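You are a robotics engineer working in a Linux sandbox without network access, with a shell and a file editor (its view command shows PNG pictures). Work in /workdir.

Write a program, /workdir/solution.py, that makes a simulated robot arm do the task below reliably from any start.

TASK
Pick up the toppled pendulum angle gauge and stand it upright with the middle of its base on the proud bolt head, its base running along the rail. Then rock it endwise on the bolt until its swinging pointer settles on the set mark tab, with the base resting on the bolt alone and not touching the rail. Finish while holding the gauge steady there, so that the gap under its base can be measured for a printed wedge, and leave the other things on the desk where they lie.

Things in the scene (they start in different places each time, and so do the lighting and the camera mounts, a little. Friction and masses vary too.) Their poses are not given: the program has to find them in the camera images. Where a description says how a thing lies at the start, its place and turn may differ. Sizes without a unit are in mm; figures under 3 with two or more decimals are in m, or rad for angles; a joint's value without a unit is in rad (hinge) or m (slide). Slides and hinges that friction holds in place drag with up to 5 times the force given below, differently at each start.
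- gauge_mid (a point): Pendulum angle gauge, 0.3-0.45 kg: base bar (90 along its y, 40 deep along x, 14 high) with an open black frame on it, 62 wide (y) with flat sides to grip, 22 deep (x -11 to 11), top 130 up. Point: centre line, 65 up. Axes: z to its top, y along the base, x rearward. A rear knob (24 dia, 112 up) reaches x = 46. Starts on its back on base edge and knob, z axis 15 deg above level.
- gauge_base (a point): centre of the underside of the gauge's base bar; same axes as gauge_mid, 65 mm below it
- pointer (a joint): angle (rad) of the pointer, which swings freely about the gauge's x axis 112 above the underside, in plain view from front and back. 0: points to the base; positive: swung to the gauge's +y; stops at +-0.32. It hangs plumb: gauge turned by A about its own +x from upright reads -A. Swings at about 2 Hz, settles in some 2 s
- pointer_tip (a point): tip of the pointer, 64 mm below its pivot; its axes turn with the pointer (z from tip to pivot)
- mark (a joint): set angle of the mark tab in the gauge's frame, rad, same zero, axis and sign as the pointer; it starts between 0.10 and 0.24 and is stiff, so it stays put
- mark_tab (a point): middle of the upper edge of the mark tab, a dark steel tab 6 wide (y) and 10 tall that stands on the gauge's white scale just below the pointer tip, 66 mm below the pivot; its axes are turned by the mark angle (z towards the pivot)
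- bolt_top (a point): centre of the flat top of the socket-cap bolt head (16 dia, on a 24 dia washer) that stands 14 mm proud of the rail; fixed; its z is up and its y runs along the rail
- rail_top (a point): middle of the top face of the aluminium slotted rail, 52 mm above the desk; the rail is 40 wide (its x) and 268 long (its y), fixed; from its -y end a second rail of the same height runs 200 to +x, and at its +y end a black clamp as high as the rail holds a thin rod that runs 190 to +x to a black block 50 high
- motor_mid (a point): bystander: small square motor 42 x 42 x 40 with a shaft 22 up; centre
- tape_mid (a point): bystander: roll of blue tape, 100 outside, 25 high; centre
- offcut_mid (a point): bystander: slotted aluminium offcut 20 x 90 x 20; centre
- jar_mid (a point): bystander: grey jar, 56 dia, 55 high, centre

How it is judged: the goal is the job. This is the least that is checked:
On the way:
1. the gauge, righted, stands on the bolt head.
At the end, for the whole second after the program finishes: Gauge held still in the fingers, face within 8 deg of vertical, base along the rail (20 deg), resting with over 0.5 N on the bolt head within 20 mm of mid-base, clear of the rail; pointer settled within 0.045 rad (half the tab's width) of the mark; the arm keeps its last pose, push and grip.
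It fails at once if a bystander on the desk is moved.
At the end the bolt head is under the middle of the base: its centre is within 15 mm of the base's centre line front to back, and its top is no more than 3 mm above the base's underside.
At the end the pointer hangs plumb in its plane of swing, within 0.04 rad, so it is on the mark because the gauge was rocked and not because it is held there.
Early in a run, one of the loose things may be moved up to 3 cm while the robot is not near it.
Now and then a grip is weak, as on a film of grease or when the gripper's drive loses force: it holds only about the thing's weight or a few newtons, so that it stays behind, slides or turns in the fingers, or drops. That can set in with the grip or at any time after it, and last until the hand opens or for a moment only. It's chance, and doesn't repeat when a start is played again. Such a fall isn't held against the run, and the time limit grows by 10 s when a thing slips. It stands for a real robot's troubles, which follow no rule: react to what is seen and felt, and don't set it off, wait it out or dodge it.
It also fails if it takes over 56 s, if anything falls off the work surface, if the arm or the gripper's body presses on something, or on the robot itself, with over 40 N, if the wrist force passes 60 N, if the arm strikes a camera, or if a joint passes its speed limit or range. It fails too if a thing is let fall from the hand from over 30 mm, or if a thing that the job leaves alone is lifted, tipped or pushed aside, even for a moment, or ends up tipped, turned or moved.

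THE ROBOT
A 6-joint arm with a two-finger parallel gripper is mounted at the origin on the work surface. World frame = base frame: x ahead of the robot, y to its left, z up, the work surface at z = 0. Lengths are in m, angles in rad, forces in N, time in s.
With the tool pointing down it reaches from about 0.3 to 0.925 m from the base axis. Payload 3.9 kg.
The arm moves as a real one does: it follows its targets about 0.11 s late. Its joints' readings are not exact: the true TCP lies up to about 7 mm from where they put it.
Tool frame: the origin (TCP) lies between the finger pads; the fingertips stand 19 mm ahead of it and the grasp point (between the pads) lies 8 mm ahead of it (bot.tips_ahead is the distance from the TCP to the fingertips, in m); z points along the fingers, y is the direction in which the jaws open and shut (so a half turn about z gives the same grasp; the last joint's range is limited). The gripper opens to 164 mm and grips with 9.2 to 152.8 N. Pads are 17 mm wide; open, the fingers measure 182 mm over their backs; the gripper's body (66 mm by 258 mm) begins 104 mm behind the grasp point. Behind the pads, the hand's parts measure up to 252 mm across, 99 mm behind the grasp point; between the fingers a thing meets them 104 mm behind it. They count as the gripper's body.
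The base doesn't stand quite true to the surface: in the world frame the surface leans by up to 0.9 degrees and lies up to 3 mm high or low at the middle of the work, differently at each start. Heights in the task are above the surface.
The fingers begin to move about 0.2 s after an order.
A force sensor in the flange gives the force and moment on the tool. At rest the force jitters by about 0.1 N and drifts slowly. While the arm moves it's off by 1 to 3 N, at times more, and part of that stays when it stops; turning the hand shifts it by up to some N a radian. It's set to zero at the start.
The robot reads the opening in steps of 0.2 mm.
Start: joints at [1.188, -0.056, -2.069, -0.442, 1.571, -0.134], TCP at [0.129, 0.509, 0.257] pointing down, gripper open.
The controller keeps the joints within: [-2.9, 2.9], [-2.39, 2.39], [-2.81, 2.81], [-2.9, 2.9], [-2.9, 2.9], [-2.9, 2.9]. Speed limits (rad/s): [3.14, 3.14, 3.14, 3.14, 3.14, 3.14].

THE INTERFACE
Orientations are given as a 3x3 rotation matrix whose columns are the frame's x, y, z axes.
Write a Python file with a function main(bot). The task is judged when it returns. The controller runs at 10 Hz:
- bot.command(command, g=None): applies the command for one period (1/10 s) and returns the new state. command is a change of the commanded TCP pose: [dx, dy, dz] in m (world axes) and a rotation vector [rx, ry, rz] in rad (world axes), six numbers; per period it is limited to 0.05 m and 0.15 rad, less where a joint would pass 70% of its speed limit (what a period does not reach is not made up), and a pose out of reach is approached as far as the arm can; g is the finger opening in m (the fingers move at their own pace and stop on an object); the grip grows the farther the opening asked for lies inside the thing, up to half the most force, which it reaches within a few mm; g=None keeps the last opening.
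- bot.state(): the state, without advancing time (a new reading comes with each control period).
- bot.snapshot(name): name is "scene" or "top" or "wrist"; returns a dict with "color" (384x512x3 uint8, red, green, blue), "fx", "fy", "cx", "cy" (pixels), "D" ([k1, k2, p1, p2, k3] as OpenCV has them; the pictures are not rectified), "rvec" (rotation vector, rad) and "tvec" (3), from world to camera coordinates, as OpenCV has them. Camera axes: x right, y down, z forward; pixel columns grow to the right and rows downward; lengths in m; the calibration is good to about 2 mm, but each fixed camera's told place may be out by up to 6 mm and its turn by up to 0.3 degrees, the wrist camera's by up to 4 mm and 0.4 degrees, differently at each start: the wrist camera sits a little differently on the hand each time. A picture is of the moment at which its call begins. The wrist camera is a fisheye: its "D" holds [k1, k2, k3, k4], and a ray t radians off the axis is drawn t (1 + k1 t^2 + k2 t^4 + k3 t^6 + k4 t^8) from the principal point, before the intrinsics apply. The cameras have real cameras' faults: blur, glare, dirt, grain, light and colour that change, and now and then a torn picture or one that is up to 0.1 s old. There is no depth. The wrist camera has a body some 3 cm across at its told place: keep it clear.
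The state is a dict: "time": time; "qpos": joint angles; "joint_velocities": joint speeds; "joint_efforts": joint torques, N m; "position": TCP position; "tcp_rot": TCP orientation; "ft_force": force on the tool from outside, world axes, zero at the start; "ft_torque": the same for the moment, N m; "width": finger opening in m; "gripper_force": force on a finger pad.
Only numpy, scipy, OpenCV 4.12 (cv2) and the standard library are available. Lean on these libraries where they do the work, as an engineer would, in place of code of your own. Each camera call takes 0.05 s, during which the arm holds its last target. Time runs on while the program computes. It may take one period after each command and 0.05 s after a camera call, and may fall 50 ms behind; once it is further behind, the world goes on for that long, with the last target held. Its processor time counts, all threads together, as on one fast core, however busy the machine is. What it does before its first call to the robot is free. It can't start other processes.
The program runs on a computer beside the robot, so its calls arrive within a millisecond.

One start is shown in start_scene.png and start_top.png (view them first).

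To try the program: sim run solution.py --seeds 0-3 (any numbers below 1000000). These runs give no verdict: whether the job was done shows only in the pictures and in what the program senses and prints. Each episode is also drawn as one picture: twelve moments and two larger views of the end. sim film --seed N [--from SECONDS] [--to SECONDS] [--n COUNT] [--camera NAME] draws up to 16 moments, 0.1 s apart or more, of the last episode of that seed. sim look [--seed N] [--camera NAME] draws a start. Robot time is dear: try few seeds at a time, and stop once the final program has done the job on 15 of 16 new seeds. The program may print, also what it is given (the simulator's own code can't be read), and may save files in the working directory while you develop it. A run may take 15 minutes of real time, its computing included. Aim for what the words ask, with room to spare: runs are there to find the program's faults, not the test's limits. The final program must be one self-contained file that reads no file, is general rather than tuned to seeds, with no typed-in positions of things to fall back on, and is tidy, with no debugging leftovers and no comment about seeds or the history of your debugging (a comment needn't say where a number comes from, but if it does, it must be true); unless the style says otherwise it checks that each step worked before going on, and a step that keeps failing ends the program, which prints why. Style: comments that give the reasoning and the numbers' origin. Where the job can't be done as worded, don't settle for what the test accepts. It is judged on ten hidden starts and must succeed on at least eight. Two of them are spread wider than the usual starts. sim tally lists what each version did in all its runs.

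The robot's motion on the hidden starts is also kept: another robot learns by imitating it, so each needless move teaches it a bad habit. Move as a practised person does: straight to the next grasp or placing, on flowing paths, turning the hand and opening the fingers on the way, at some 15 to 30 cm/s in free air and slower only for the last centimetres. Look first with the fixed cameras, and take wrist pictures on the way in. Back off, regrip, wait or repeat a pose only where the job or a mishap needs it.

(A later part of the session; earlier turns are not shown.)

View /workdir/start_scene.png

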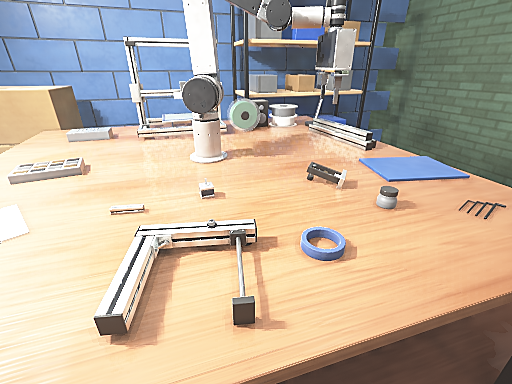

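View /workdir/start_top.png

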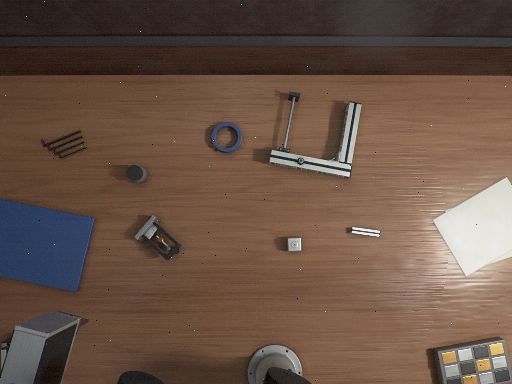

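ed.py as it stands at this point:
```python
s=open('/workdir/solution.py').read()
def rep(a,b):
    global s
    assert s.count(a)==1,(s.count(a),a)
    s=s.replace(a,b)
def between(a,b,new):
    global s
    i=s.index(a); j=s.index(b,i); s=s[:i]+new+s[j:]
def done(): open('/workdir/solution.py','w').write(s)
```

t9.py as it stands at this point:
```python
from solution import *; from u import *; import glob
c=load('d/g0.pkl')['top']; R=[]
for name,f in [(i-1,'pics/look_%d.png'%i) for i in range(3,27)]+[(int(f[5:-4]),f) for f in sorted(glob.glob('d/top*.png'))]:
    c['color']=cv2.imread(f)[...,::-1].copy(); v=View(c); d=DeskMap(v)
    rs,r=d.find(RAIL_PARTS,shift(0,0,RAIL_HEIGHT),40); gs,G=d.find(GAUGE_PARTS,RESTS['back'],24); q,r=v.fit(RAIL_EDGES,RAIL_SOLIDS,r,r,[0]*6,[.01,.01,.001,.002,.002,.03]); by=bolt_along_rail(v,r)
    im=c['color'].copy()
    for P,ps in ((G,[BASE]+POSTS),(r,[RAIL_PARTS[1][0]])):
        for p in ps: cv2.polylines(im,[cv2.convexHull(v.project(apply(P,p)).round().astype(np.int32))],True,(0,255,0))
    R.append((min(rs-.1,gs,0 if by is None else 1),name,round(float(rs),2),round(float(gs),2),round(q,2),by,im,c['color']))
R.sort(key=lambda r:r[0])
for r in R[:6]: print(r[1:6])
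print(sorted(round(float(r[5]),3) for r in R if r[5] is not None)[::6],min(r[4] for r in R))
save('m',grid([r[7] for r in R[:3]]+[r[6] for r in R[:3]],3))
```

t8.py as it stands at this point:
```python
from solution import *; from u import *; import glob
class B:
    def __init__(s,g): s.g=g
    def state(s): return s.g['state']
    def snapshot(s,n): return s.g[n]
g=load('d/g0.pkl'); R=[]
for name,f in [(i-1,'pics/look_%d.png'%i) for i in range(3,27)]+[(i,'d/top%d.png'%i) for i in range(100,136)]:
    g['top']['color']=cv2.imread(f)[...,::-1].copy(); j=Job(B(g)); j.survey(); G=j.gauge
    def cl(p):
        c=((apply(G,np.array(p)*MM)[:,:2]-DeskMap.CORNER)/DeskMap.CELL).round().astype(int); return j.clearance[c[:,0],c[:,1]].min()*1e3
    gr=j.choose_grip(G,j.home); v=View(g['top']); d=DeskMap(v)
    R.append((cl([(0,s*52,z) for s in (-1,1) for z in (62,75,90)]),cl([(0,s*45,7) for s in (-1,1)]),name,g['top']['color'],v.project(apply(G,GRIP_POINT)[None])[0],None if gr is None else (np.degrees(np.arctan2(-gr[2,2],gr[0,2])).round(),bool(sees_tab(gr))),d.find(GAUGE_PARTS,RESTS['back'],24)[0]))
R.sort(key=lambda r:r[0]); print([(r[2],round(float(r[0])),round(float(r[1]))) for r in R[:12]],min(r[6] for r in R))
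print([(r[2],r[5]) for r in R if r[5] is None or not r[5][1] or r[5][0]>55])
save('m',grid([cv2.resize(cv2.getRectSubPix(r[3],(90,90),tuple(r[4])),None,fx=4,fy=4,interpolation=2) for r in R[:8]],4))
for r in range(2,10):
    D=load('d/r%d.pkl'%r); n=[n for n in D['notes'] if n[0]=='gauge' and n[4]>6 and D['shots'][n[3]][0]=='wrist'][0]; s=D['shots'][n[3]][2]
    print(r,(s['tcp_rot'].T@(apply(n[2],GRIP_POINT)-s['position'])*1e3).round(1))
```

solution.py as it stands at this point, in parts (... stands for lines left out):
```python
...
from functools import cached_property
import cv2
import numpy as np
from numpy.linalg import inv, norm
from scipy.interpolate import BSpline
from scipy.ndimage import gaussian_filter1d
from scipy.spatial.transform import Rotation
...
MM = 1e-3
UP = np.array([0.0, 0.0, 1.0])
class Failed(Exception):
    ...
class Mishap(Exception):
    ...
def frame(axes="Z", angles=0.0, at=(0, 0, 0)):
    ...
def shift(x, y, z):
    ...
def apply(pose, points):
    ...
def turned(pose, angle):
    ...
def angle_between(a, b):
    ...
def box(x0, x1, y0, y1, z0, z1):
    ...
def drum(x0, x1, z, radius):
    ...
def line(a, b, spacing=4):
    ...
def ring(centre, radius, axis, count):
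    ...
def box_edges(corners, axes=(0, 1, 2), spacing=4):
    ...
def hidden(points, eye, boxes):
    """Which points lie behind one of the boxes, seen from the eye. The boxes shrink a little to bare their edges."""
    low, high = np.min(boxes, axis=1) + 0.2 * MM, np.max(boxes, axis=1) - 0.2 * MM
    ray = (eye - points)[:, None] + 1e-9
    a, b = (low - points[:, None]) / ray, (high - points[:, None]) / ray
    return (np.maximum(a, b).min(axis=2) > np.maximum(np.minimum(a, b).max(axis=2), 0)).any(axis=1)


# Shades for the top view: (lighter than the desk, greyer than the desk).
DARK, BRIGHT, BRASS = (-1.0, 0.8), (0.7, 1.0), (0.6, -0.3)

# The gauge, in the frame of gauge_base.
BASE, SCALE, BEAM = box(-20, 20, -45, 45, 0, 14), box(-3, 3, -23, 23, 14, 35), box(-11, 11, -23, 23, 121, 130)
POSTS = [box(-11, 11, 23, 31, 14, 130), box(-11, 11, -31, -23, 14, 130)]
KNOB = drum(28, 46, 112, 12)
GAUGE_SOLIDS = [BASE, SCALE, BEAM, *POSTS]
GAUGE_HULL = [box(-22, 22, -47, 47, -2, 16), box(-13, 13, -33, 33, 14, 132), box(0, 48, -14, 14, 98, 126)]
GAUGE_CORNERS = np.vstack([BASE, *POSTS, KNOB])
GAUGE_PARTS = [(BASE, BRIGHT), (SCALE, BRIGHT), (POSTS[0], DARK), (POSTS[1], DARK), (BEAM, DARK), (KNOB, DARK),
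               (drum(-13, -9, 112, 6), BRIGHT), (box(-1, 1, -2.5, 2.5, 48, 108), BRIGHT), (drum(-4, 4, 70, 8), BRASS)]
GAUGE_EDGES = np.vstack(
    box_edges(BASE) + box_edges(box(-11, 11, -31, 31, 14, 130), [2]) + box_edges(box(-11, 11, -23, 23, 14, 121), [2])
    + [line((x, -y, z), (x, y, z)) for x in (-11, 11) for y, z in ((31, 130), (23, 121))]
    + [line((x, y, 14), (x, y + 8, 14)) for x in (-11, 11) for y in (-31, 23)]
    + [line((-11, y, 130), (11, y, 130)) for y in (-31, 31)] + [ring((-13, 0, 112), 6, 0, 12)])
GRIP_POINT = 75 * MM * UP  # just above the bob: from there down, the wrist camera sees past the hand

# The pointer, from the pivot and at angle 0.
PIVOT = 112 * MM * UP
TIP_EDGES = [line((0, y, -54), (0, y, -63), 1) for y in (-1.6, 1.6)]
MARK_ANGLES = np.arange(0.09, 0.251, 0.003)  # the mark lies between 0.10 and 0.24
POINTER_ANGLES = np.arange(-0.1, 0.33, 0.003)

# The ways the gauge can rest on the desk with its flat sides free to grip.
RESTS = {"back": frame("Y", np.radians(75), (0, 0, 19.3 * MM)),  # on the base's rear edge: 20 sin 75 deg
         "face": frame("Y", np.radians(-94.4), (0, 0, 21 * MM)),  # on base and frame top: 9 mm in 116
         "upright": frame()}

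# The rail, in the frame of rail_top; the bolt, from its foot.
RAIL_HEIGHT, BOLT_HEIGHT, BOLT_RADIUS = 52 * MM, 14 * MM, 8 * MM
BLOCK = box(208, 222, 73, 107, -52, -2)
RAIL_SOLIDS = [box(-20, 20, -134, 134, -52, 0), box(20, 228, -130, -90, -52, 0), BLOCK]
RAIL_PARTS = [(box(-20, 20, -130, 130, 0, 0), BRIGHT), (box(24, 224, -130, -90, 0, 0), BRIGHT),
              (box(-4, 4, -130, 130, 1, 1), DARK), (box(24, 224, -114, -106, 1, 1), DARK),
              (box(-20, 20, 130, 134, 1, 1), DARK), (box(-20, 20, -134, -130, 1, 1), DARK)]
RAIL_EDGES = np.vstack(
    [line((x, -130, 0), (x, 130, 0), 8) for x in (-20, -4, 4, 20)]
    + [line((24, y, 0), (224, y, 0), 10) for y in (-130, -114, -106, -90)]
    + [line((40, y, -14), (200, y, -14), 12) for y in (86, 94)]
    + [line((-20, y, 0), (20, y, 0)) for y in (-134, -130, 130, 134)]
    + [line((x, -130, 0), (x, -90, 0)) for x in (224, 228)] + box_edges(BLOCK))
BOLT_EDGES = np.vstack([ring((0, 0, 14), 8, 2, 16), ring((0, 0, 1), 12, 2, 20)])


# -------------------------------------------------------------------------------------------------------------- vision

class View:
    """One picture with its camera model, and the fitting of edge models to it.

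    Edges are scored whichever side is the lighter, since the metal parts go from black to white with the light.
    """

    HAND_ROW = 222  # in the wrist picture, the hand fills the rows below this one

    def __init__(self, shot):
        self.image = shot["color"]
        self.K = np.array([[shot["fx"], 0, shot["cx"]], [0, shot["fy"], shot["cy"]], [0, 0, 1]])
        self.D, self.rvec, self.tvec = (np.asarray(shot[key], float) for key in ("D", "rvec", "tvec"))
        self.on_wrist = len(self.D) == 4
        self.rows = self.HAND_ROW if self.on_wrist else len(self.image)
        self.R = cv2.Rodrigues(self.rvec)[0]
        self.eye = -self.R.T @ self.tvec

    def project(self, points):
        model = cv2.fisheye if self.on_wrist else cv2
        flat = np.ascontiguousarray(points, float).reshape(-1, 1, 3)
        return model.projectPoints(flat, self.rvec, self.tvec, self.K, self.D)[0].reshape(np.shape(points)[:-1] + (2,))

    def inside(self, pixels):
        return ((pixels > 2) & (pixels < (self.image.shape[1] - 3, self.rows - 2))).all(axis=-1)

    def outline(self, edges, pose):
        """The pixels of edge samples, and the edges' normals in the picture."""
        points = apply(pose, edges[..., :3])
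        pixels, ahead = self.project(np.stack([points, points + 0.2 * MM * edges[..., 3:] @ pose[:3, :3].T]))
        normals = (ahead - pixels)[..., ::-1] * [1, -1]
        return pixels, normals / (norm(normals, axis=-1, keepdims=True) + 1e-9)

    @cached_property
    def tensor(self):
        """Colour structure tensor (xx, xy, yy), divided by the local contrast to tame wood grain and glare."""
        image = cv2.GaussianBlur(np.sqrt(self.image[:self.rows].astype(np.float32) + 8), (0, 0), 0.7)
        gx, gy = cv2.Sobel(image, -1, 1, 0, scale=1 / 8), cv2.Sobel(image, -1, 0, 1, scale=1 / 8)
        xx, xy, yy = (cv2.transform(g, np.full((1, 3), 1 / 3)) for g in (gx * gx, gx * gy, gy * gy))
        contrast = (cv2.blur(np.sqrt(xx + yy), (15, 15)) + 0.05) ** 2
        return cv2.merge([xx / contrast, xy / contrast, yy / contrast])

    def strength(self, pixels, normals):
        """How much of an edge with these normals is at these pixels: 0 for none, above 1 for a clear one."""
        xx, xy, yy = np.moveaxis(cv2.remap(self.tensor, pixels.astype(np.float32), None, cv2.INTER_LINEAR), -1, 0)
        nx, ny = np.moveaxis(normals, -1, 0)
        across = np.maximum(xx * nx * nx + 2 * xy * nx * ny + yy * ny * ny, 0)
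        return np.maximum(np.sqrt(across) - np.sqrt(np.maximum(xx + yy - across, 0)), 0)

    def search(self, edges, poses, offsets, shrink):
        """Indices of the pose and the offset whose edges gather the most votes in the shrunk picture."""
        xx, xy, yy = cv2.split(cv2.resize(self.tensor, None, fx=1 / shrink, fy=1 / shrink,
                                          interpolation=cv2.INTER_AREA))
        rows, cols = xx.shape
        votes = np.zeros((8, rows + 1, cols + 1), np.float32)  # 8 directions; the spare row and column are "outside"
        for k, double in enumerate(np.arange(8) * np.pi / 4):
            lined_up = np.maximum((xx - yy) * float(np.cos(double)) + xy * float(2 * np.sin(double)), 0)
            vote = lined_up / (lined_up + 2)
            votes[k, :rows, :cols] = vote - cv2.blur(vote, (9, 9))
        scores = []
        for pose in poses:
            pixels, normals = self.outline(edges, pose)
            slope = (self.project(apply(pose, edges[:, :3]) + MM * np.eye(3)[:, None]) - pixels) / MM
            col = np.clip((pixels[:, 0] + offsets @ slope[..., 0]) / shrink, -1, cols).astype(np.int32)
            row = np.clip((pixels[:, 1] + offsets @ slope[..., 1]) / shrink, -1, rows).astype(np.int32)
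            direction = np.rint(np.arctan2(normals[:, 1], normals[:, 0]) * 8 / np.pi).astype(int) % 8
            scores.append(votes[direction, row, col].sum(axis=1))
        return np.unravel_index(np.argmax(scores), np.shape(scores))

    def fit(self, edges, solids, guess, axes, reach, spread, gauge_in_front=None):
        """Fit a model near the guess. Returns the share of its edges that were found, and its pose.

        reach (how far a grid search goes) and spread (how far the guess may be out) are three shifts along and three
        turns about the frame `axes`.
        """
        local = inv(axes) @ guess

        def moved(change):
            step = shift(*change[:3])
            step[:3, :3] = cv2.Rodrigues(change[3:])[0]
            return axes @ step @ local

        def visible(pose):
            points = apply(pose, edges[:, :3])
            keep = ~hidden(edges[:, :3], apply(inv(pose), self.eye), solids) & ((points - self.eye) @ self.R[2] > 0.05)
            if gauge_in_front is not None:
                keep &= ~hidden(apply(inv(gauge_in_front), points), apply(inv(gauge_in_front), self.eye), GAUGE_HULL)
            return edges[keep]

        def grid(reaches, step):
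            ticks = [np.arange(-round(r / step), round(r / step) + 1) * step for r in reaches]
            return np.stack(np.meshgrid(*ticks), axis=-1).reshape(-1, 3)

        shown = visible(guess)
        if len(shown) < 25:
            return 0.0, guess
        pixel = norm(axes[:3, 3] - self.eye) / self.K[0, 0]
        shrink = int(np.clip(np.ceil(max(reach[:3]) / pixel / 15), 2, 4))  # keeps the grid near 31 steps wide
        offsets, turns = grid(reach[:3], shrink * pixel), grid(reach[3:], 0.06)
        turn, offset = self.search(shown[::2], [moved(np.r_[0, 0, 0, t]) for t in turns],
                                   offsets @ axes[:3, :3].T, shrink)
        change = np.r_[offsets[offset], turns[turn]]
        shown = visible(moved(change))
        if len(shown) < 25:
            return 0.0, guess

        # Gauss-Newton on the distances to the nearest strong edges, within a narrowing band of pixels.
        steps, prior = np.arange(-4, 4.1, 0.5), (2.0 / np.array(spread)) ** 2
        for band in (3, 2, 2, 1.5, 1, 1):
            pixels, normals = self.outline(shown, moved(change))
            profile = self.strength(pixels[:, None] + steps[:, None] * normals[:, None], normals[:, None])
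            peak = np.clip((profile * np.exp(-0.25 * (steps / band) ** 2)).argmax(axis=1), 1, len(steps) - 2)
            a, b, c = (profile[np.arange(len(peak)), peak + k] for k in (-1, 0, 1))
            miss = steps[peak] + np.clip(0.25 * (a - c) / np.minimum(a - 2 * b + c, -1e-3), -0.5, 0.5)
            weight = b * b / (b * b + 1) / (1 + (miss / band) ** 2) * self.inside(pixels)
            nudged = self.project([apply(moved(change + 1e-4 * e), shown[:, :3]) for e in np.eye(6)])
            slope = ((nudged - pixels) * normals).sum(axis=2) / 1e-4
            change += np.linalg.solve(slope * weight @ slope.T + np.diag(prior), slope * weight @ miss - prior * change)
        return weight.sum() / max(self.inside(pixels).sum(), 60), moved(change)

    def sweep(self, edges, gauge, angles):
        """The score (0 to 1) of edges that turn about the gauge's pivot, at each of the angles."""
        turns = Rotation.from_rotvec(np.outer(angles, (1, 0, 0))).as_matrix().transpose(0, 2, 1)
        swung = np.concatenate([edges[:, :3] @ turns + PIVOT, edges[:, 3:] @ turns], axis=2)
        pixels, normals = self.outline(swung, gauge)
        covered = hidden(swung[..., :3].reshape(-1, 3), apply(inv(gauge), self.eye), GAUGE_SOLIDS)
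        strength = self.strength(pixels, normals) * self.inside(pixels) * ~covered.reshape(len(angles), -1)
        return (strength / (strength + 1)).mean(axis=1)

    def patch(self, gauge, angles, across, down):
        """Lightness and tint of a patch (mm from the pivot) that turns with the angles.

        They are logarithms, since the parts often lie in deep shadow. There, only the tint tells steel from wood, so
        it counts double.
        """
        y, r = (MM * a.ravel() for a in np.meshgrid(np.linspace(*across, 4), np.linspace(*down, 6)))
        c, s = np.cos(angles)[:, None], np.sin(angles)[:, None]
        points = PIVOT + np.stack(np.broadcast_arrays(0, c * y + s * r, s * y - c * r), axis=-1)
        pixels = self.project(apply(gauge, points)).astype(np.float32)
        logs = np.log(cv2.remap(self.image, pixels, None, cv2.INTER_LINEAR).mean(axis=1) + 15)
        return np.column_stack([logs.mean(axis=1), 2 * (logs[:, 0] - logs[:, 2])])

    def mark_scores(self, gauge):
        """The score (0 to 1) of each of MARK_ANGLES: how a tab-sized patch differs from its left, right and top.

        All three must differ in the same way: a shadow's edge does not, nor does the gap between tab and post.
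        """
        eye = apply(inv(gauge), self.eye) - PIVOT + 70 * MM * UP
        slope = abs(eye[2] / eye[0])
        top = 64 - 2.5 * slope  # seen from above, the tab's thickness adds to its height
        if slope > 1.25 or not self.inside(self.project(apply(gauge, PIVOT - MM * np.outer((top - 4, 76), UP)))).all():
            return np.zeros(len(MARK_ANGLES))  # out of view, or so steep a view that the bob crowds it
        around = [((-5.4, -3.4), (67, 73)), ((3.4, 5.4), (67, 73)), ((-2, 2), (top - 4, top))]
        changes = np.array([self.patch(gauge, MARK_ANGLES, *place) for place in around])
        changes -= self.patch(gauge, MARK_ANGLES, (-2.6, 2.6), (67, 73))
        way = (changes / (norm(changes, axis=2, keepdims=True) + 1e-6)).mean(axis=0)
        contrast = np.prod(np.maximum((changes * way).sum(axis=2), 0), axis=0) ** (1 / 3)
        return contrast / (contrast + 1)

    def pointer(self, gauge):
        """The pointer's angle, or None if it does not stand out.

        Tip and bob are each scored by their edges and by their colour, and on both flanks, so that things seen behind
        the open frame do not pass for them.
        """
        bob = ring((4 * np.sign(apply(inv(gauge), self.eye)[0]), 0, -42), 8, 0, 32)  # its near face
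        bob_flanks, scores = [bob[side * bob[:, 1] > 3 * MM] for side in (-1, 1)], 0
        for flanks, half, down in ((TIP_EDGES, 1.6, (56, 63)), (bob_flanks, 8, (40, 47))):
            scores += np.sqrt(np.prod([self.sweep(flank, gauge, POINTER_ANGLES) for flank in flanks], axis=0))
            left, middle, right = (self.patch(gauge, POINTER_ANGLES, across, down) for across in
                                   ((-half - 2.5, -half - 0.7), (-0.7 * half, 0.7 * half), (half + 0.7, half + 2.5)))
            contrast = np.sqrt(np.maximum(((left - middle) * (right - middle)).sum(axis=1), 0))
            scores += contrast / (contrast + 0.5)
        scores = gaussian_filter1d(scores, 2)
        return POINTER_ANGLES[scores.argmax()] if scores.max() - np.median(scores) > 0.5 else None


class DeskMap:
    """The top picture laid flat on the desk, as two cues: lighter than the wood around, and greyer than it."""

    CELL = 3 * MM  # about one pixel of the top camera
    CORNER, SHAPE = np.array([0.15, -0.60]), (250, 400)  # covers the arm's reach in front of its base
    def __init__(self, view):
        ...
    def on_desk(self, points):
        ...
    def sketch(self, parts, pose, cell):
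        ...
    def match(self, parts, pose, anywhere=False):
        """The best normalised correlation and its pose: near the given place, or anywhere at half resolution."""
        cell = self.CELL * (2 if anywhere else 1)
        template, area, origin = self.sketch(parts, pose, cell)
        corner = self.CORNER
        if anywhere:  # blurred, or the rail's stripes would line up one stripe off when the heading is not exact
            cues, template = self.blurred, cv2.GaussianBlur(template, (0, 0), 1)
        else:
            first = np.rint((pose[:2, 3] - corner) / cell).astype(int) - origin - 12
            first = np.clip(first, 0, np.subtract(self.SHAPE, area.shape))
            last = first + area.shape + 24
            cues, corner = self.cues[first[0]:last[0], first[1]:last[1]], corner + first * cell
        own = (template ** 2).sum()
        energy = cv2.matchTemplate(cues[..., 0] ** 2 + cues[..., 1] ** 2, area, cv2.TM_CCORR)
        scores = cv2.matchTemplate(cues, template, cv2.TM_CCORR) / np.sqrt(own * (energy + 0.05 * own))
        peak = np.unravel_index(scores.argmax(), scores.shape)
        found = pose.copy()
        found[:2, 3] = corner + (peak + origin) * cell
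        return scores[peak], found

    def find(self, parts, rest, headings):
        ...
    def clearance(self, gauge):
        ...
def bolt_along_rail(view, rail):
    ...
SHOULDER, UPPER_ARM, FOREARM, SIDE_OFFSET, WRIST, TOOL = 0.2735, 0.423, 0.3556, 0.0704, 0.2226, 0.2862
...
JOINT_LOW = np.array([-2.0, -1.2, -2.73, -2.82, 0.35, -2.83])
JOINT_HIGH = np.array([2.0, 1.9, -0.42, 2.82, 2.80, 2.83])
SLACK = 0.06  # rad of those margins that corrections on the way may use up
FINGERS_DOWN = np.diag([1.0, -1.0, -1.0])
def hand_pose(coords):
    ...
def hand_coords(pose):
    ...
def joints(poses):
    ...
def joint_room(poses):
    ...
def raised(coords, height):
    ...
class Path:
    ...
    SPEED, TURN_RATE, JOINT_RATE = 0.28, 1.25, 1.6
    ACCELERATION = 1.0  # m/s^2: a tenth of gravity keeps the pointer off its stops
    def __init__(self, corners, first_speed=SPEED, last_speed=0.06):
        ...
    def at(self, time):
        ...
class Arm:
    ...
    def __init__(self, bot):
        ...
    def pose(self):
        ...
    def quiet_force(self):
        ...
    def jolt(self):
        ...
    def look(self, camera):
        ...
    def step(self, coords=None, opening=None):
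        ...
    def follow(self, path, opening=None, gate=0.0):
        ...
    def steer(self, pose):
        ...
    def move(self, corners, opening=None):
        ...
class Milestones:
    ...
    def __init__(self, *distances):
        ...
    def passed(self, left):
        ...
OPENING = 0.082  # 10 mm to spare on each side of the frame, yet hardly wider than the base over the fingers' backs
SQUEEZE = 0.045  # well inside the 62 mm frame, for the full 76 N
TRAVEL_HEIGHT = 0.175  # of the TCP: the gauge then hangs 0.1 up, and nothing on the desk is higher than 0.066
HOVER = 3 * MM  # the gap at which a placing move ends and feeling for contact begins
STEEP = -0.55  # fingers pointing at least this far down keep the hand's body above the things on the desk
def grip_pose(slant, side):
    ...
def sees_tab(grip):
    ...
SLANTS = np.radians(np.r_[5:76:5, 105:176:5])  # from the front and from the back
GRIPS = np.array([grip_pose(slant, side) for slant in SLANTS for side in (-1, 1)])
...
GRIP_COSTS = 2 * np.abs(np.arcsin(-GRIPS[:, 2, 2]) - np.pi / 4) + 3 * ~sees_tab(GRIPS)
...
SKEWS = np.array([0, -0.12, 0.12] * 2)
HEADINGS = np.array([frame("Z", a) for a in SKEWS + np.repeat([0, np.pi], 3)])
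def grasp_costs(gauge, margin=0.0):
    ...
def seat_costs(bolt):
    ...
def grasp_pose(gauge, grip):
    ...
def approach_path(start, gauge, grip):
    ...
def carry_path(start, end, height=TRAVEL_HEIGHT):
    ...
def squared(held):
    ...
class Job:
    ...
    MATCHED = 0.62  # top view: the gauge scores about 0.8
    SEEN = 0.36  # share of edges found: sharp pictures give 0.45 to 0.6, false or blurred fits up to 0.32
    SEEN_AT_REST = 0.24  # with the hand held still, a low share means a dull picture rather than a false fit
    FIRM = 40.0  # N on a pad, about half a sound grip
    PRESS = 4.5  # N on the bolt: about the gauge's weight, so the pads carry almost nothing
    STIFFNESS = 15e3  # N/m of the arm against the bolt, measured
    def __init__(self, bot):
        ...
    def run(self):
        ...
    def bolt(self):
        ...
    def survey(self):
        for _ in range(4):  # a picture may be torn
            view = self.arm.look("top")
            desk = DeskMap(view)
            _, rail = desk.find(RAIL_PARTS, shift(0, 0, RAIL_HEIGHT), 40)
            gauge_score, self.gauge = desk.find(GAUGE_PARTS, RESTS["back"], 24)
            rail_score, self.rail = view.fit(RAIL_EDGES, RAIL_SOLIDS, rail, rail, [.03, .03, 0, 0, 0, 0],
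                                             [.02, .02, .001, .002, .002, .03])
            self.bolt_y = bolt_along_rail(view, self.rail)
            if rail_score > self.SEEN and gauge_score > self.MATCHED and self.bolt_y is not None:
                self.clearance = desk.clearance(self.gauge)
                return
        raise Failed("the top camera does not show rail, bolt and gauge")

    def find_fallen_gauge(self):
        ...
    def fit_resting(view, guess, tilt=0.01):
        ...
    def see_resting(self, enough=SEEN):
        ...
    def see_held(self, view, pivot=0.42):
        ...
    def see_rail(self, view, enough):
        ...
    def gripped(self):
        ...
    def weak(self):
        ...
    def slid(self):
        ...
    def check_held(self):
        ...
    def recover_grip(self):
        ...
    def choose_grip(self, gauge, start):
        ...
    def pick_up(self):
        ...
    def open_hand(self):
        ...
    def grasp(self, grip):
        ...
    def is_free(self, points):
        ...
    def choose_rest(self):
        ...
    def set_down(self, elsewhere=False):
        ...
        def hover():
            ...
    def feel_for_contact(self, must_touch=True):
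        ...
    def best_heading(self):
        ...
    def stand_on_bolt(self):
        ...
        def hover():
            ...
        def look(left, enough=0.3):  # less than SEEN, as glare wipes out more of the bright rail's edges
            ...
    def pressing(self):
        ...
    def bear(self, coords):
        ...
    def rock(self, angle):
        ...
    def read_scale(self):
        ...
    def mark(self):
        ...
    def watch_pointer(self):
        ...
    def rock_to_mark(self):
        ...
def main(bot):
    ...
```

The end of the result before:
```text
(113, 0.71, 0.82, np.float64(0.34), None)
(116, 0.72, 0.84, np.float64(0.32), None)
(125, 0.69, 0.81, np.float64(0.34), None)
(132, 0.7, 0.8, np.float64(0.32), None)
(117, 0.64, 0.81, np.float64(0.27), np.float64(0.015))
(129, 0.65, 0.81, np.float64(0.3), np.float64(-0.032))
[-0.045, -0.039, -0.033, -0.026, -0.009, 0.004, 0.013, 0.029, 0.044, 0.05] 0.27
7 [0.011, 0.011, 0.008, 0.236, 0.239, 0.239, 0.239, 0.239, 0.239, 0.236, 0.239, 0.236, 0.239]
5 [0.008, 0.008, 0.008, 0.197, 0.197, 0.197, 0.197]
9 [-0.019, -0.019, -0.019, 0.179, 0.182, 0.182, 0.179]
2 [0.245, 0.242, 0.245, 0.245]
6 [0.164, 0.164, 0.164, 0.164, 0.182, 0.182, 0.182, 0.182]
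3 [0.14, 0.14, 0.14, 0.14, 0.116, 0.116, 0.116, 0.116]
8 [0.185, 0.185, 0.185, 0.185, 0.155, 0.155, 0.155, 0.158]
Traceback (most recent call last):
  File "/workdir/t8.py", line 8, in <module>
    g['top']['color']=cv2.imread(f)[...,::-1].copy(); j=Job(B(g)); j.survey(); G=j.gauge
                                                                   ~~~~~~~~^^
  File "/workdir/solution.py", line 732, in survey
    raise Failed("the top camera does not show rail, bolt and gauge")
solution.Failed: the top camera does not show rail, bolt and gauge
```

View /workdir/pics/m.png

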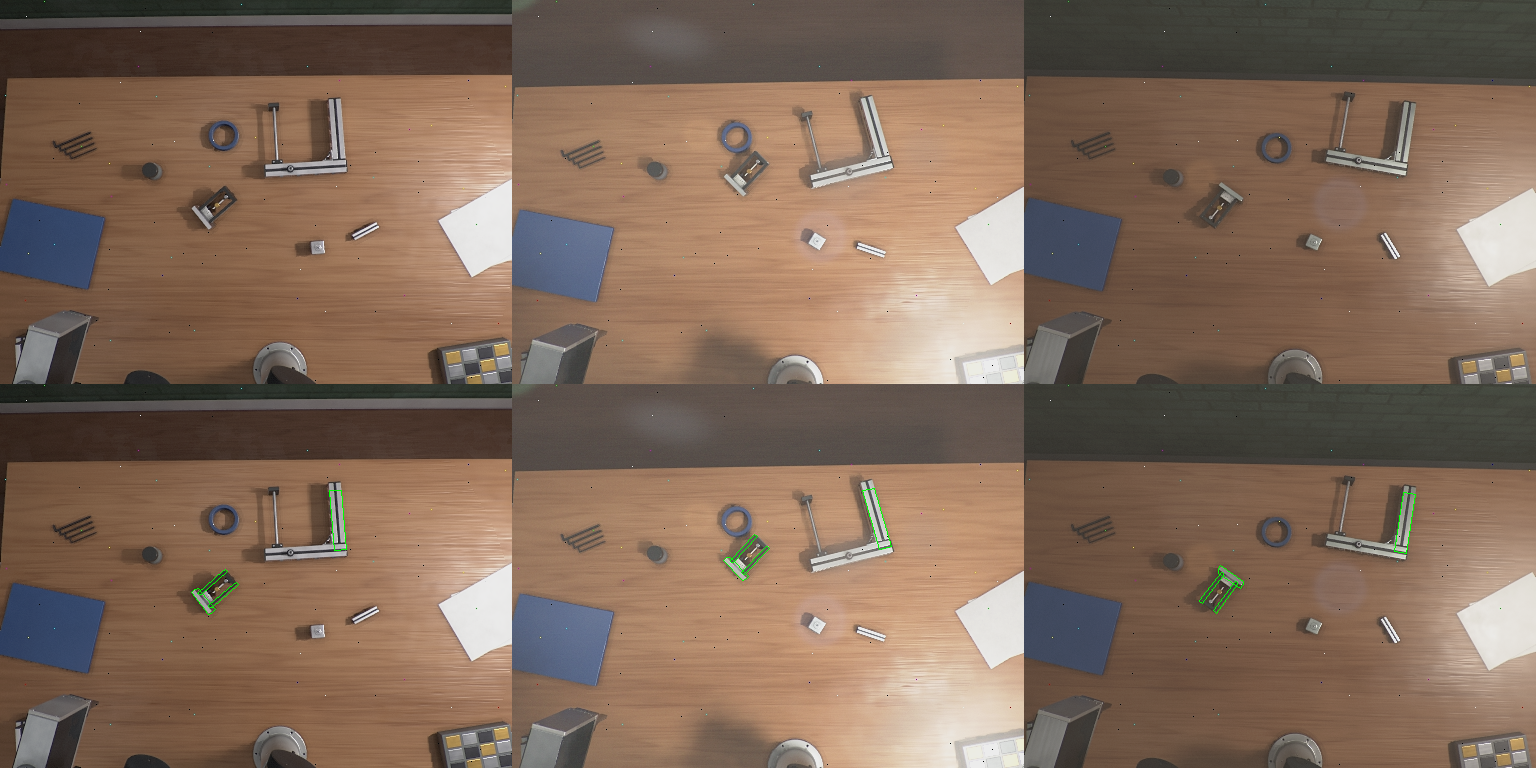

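```bash
cd /workdir; python3 - <<'E'
from ed import *
rep("(250, 400)  # covers the arm's reach in front of its base","(310, 400)  # the arm's reach, and the rail's far arm beyond it")
rep("# blurred, or the rail's stripes would line up one stripe off when the heading is not exact","# blurred, to bear with a heading that is not exact")
rep("- origin - 12\n","- origin - 8\n"); rep("area.shape + 24","area.shape + 16")
rep("[.03, .03, 0, 0, 0, 0],\n                                             [.02, .02, .001","[0] * 6,\n                                             [.01, .01, .001")
done()
E
python3 t9.py;  python3 t8.py
```

View /workdir/pics/m.png

```text
(11, 0.8, 0.82, np.float64(0.49), np.float64(0.048))
(107, 0.86, 0.83, np.float64(0.51), np.float64(-0.039))
(17, 0.87, 0.77, np.float64(0.48), np.float64(-0.011))
(20, 0.87, 0.81, np.float64(0.47), np.float64(-0.042))
(128, 0.87, 0.82, np.float64(0.5), np.float64(0.01))
(23, 0.87, 0.81, np.float64(0.53), np.float64(0.039))
[-0.045, -0.037, -0.032, -0.02, -0.002, 0.009, 0.013, 0.029, 0.039, 0.048] 0.46
[(14, 16, 59), (116, 18, 84), (5, 29, 47), (13, 39, 43), (8, 45, 69), (9, 69, 129), (10, 70, 34), (121, 73, 38), (133, 74, 124), (134, 76, 89), (2, 78, 111), (11, 80, 30)] 0.77133304
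[(16, (np.float64(60.0), True)), (125, (np.float64(60.0), True)), (21, (np.float64(50.0), False)), (120, (np.float64(60.0), True)), (117, (np.float64(60.0), True)), (17, None), (129, (np.float64(60.0), True)), (130, None)]
2 [-2.4  0.7  7.3]
3 [0.2 1.1 6.1]
4 [ 0.  -0.   8.8]
5 [-1.6 -0.5  5.9]
6 [-0.1 -2.2  5.7]
7 [-2.9  1.8  4.2]
8 [1.5 0.3 7.5]
9 [-2.9  1.   4.4]
```

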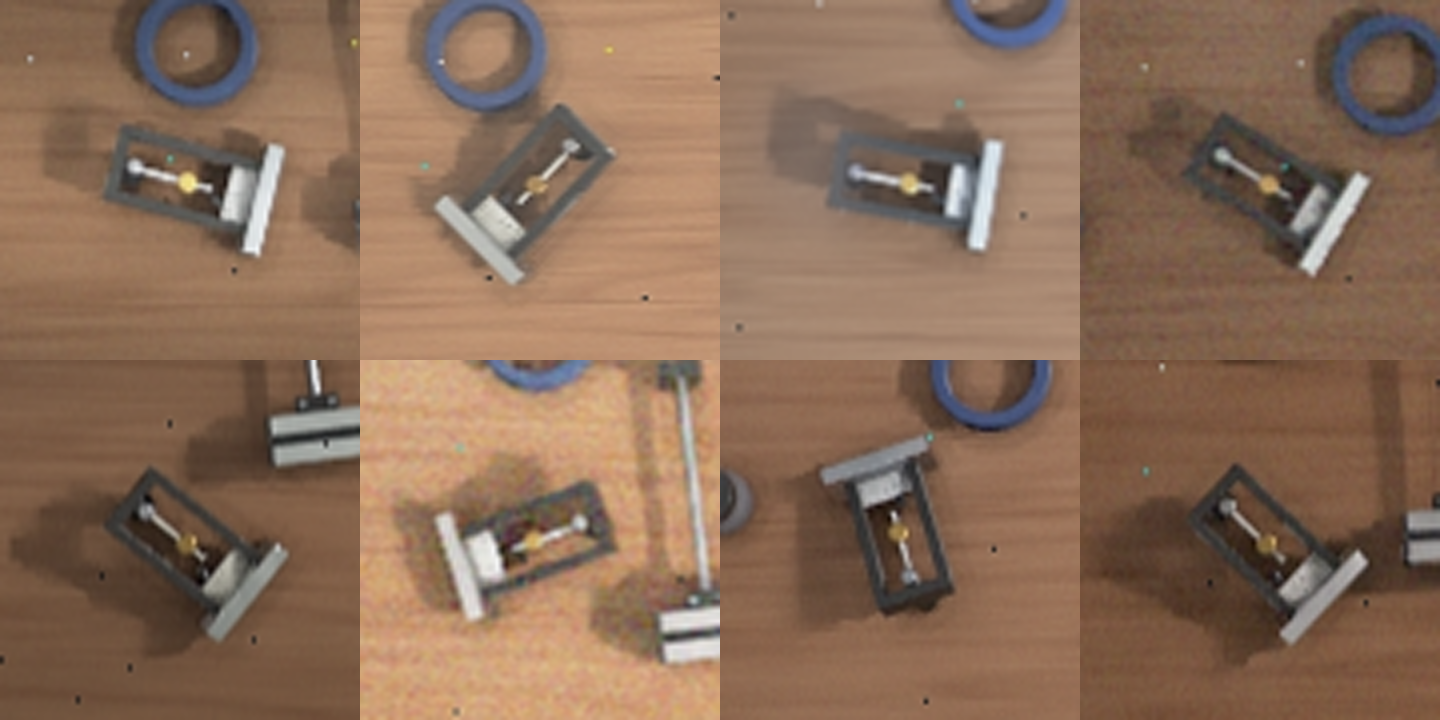

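```bash
cd /workdir; cat solution.py dbg.py > dev.py; sim run dev.py --seeds 3,14,16,116,125,130 | grep -v drawn | cut -c1-420
```

```text
seed 3: ran (14.18 s, 0.23 s of it while the program computed)
  peaks (forces smoothed over 0.04 s; joint_speed as a share of its limit): {'wrist_N': 9.22, 'joint_speed': 0.51}
  printed:
    done: mark 0.171 rad, pointer 0.182 rad, 5.1 N on the bolt, bolt at (0.5, -0.3) mm from mid-base
    log 12 0.0 grasp slant 50 low 1 | 5.0 stand_on_bolt  | 9.2 feel_for_contact  | 10.2 watch_pointer  | 10.7 rock 0.189, contact dz -2.7 | 12.0 watch_pointer 
    q r53 g42 g35 g54 g58 g62 g65 g61 r46 g64 r54 g62 r62 g57 r64 g63 g63 g63 g63 g62 g62 g62 g62
    marks 0.150(52) 0.162(40) 0.165(42) 0.165(45) 0.165(51) 0.174(57) 0.177(57) 0.171(58) 0.174(61) 0.174(62) 0.174(62) 0.174(62) 0.174(62) 0.174(60) 0.174(60) 0.174(60) 0.174(60)
    ptr -0.016 -0.019 -0.019 -0.016 0.182 0.182 0.182 0.182
seed 14: ran (13.36 s, 0.21 s of it while the program computed)
  peaks (forces smoothed over 0.04 s; joint_speed as a share of its limit): {'wrist_N': 9.09, 'joint_speed': 0.5}
  printed:
    done: mark 0.126 rad, pointer 0.134 rad, 4.2 N on the bolt, bolt at (-0.0, -0.2) mm from mid-base
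    log 11 0.0 grasp slant 50 low 1 | 4.8 stand_on_bolt  | 8.7 feel_for_contact  | 9.6 watch_pointer  | 10.1 rock 0.124, contact dz -2.1 | 11.4 watch_pointer 
    q r54 g24 g48 g50 g57 g61 g53 g56 r37 g58 r41 g64 r51 g61 r48 g63 g63 g63 g63 g64 g65 g65 g65
    marks 0.120(50) 0.117(49) 0.123(55) 0.120(63) 0.126(46) 0.126(58) 0.126(60) 0.126(57) 0.126(57) 0.126(59) 0.126(59) 0.126(59) 0.126(60) 0.129(55) 0.126(56) 0.129(55) 0.129(55)
    ptr 0.002 0.002 0.002 0.002 0.134 0.134 0.134 0.134
seed 16: ran (13.53 s, 0.18 s of it while the program computed)
  peaks (forces smoothed over 0.04 s; joint_speed as a share of its limit): {'wrist_N': 7.54, 'joint_speed': 0.49}
  printed:
    done: mark 0.213 rad, pointer 0.218 rad, 5.2 N on the bolt, bolt at (-0.0, 0.1) mm from mid-base
    log 13 0.0 grasp slant 60 low 1 | 4.0 stand_on_bolt  | 8.3 feel_for_contact  | 9.3 watch_pointer  | 9.9 rock 0.216, contact dz -1.6 | 11.1 watch_pointer 
    q r52 g25 g33 g50 g57 g53 g62 g64 r47 g63 r49 g64 r59 g61 r61 g58 g59 g59 g59 g65 g65 g65 g65
    marks 0.201(44) 0.222(33) 0.207(45) 0.216(54) 0.213(51) 0.213(46) 0.213(52) 0.213(49) 0.213(52) 0.213(53) 0.213(53) 0.210(53) 0.213(49) 0.213(49) 0.213(50) 0.213(51)
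    ptr -0.001 -0.001 -0.004 -0.004 0.218 0.218 0.218 0.218
seed 116: ran (13.69 s, 0.24 s of it while the program computed)
  peaks (forces smoothed over 0.04 s; joint_speed as a share of its limit): {'wrist_N': 6.47, 'joint_speed': 0.4}
  printed:
    done: mark 0.150 rad, pointer 0.155 rad, 4.7 N on the bolt, bolt at (1.0, -0.2) mm from mid-base
    log 10 0.0 grasp slant 55 low 1 | 4.8 stand_on_bolt  | 8.8 feel_for_contact  | 10.0 watch_pointer  | 10.5 rock 0.163, contact dz -3.1 | 11.8 watch_pointer 
    q r54 g26 g52 g51 g51 g53 g59 g51 r13 g61 r23 g62 r52 g58 r53 g58 g59 g59 g59 g63 g63 g62 g63
    marks 0.144(48) 0.144(56) 0.147(57) 0.147(58) 0.150(49) 0.144(30) 0.153(48) 0.150(50) 0.153(49) 0.153(50) 0.153(50) 0.153(50) 0.153(50) 0.150(51) 0.150(52) 0.150(52) 0.150(52)
    ptr -0.013 -0.013 -0.013 -0.013 0.155 0.155 0.155 0.155
seed 125: ran (12.82 s, 0.27 s of it while the program computed)
  peaks (forces smoothed over 0.04 s; joint_speed as a share of its limit): {'wrist_N': 9.23, 'joint_speed': 0.48}
  printed:
    done: mark 0.216 rad, pointer 0.219 rad, 5.2 N on the bolt, bolt at (-0.5, -0.3) mm from mid-base
    log 14 0.0 grasp slant 60 low 1 | 4.1 stand_on_bolt  | 8.1 feel_for_contact  | 9.0 watch_pointer  | 9.6 rock 0.205, contact dz -2.3 | 10.8 watch_pointer 
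    q r53 g23 g44 g47 g53 g52 g57 g65 r41 g62 r51 g62 r58 g58 r61 g64 g64 g64 g64 g63 g63 g63 g63
    marks 0.210(41) 0.207(43) 0.213(50) 0.207(53) 0.219(56) 0.216(57) 0.216(56) 0.216(59) 0.216(60) 0.216(61) 0.219(60) 0.219(60) 0.219(60) 0.216(57) 0.216(57) 0.216(57) 0.216(57)
    ptr 0.011 0.011 0.011 0.011 0.218 0.218 0.218 0.221
seed 130: ran (18.62 s, 0.22 s of it while the program computed)
  peaks (forces smoothed over 0.04 s; joint_speed as a share of its limit): {'wrist_N': 7.15, 'joint_speed': 0.51}
  printed:
    no single grip reaches both gauge and bolt: moving the gauge on the desk first
    done: mark 0.123 rad, pointer 0.129 rad, 3.8 N on the bolt, bolt at (-0.1, -0.9) mm from mid-base
    log 15 0.0 grasp slant 25 low 1 | 4.4 set_down  | 6.5 feel_for_contact  | 7.3 grasp slant 45 low 1 | 8.5 stand_on_bolt  | 13.6 feel_for_contact  | 14.9 watch_pointer  | 15.5 rock 0.085, contact dz -3.5 | 16.7 watch_pointer 
    q r55 g29 g55 g50 g63 g58 g59 g58 g58 g57 g51 g60 g50 r38 g58 r42 g57 r59 g56 r62 g59 g59 g59 g59 g58 g58 g58 g59
    marks 0.126(46) 0.126(48) 0.120(51) 0.123(53) 0.123(53) 0.120(57) 0.123(53) 0.126(57) 0.126(59) 0.126(63) 0.123(64) 0.123(64) 0.123(64) 0.123(64) 0.123(63) 0.123(63) 0.123(63) 0.123(63)
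    ptr 0.038 0.038 0.038 0.038 0.128 0.128 0.128 0.131
6 run
```

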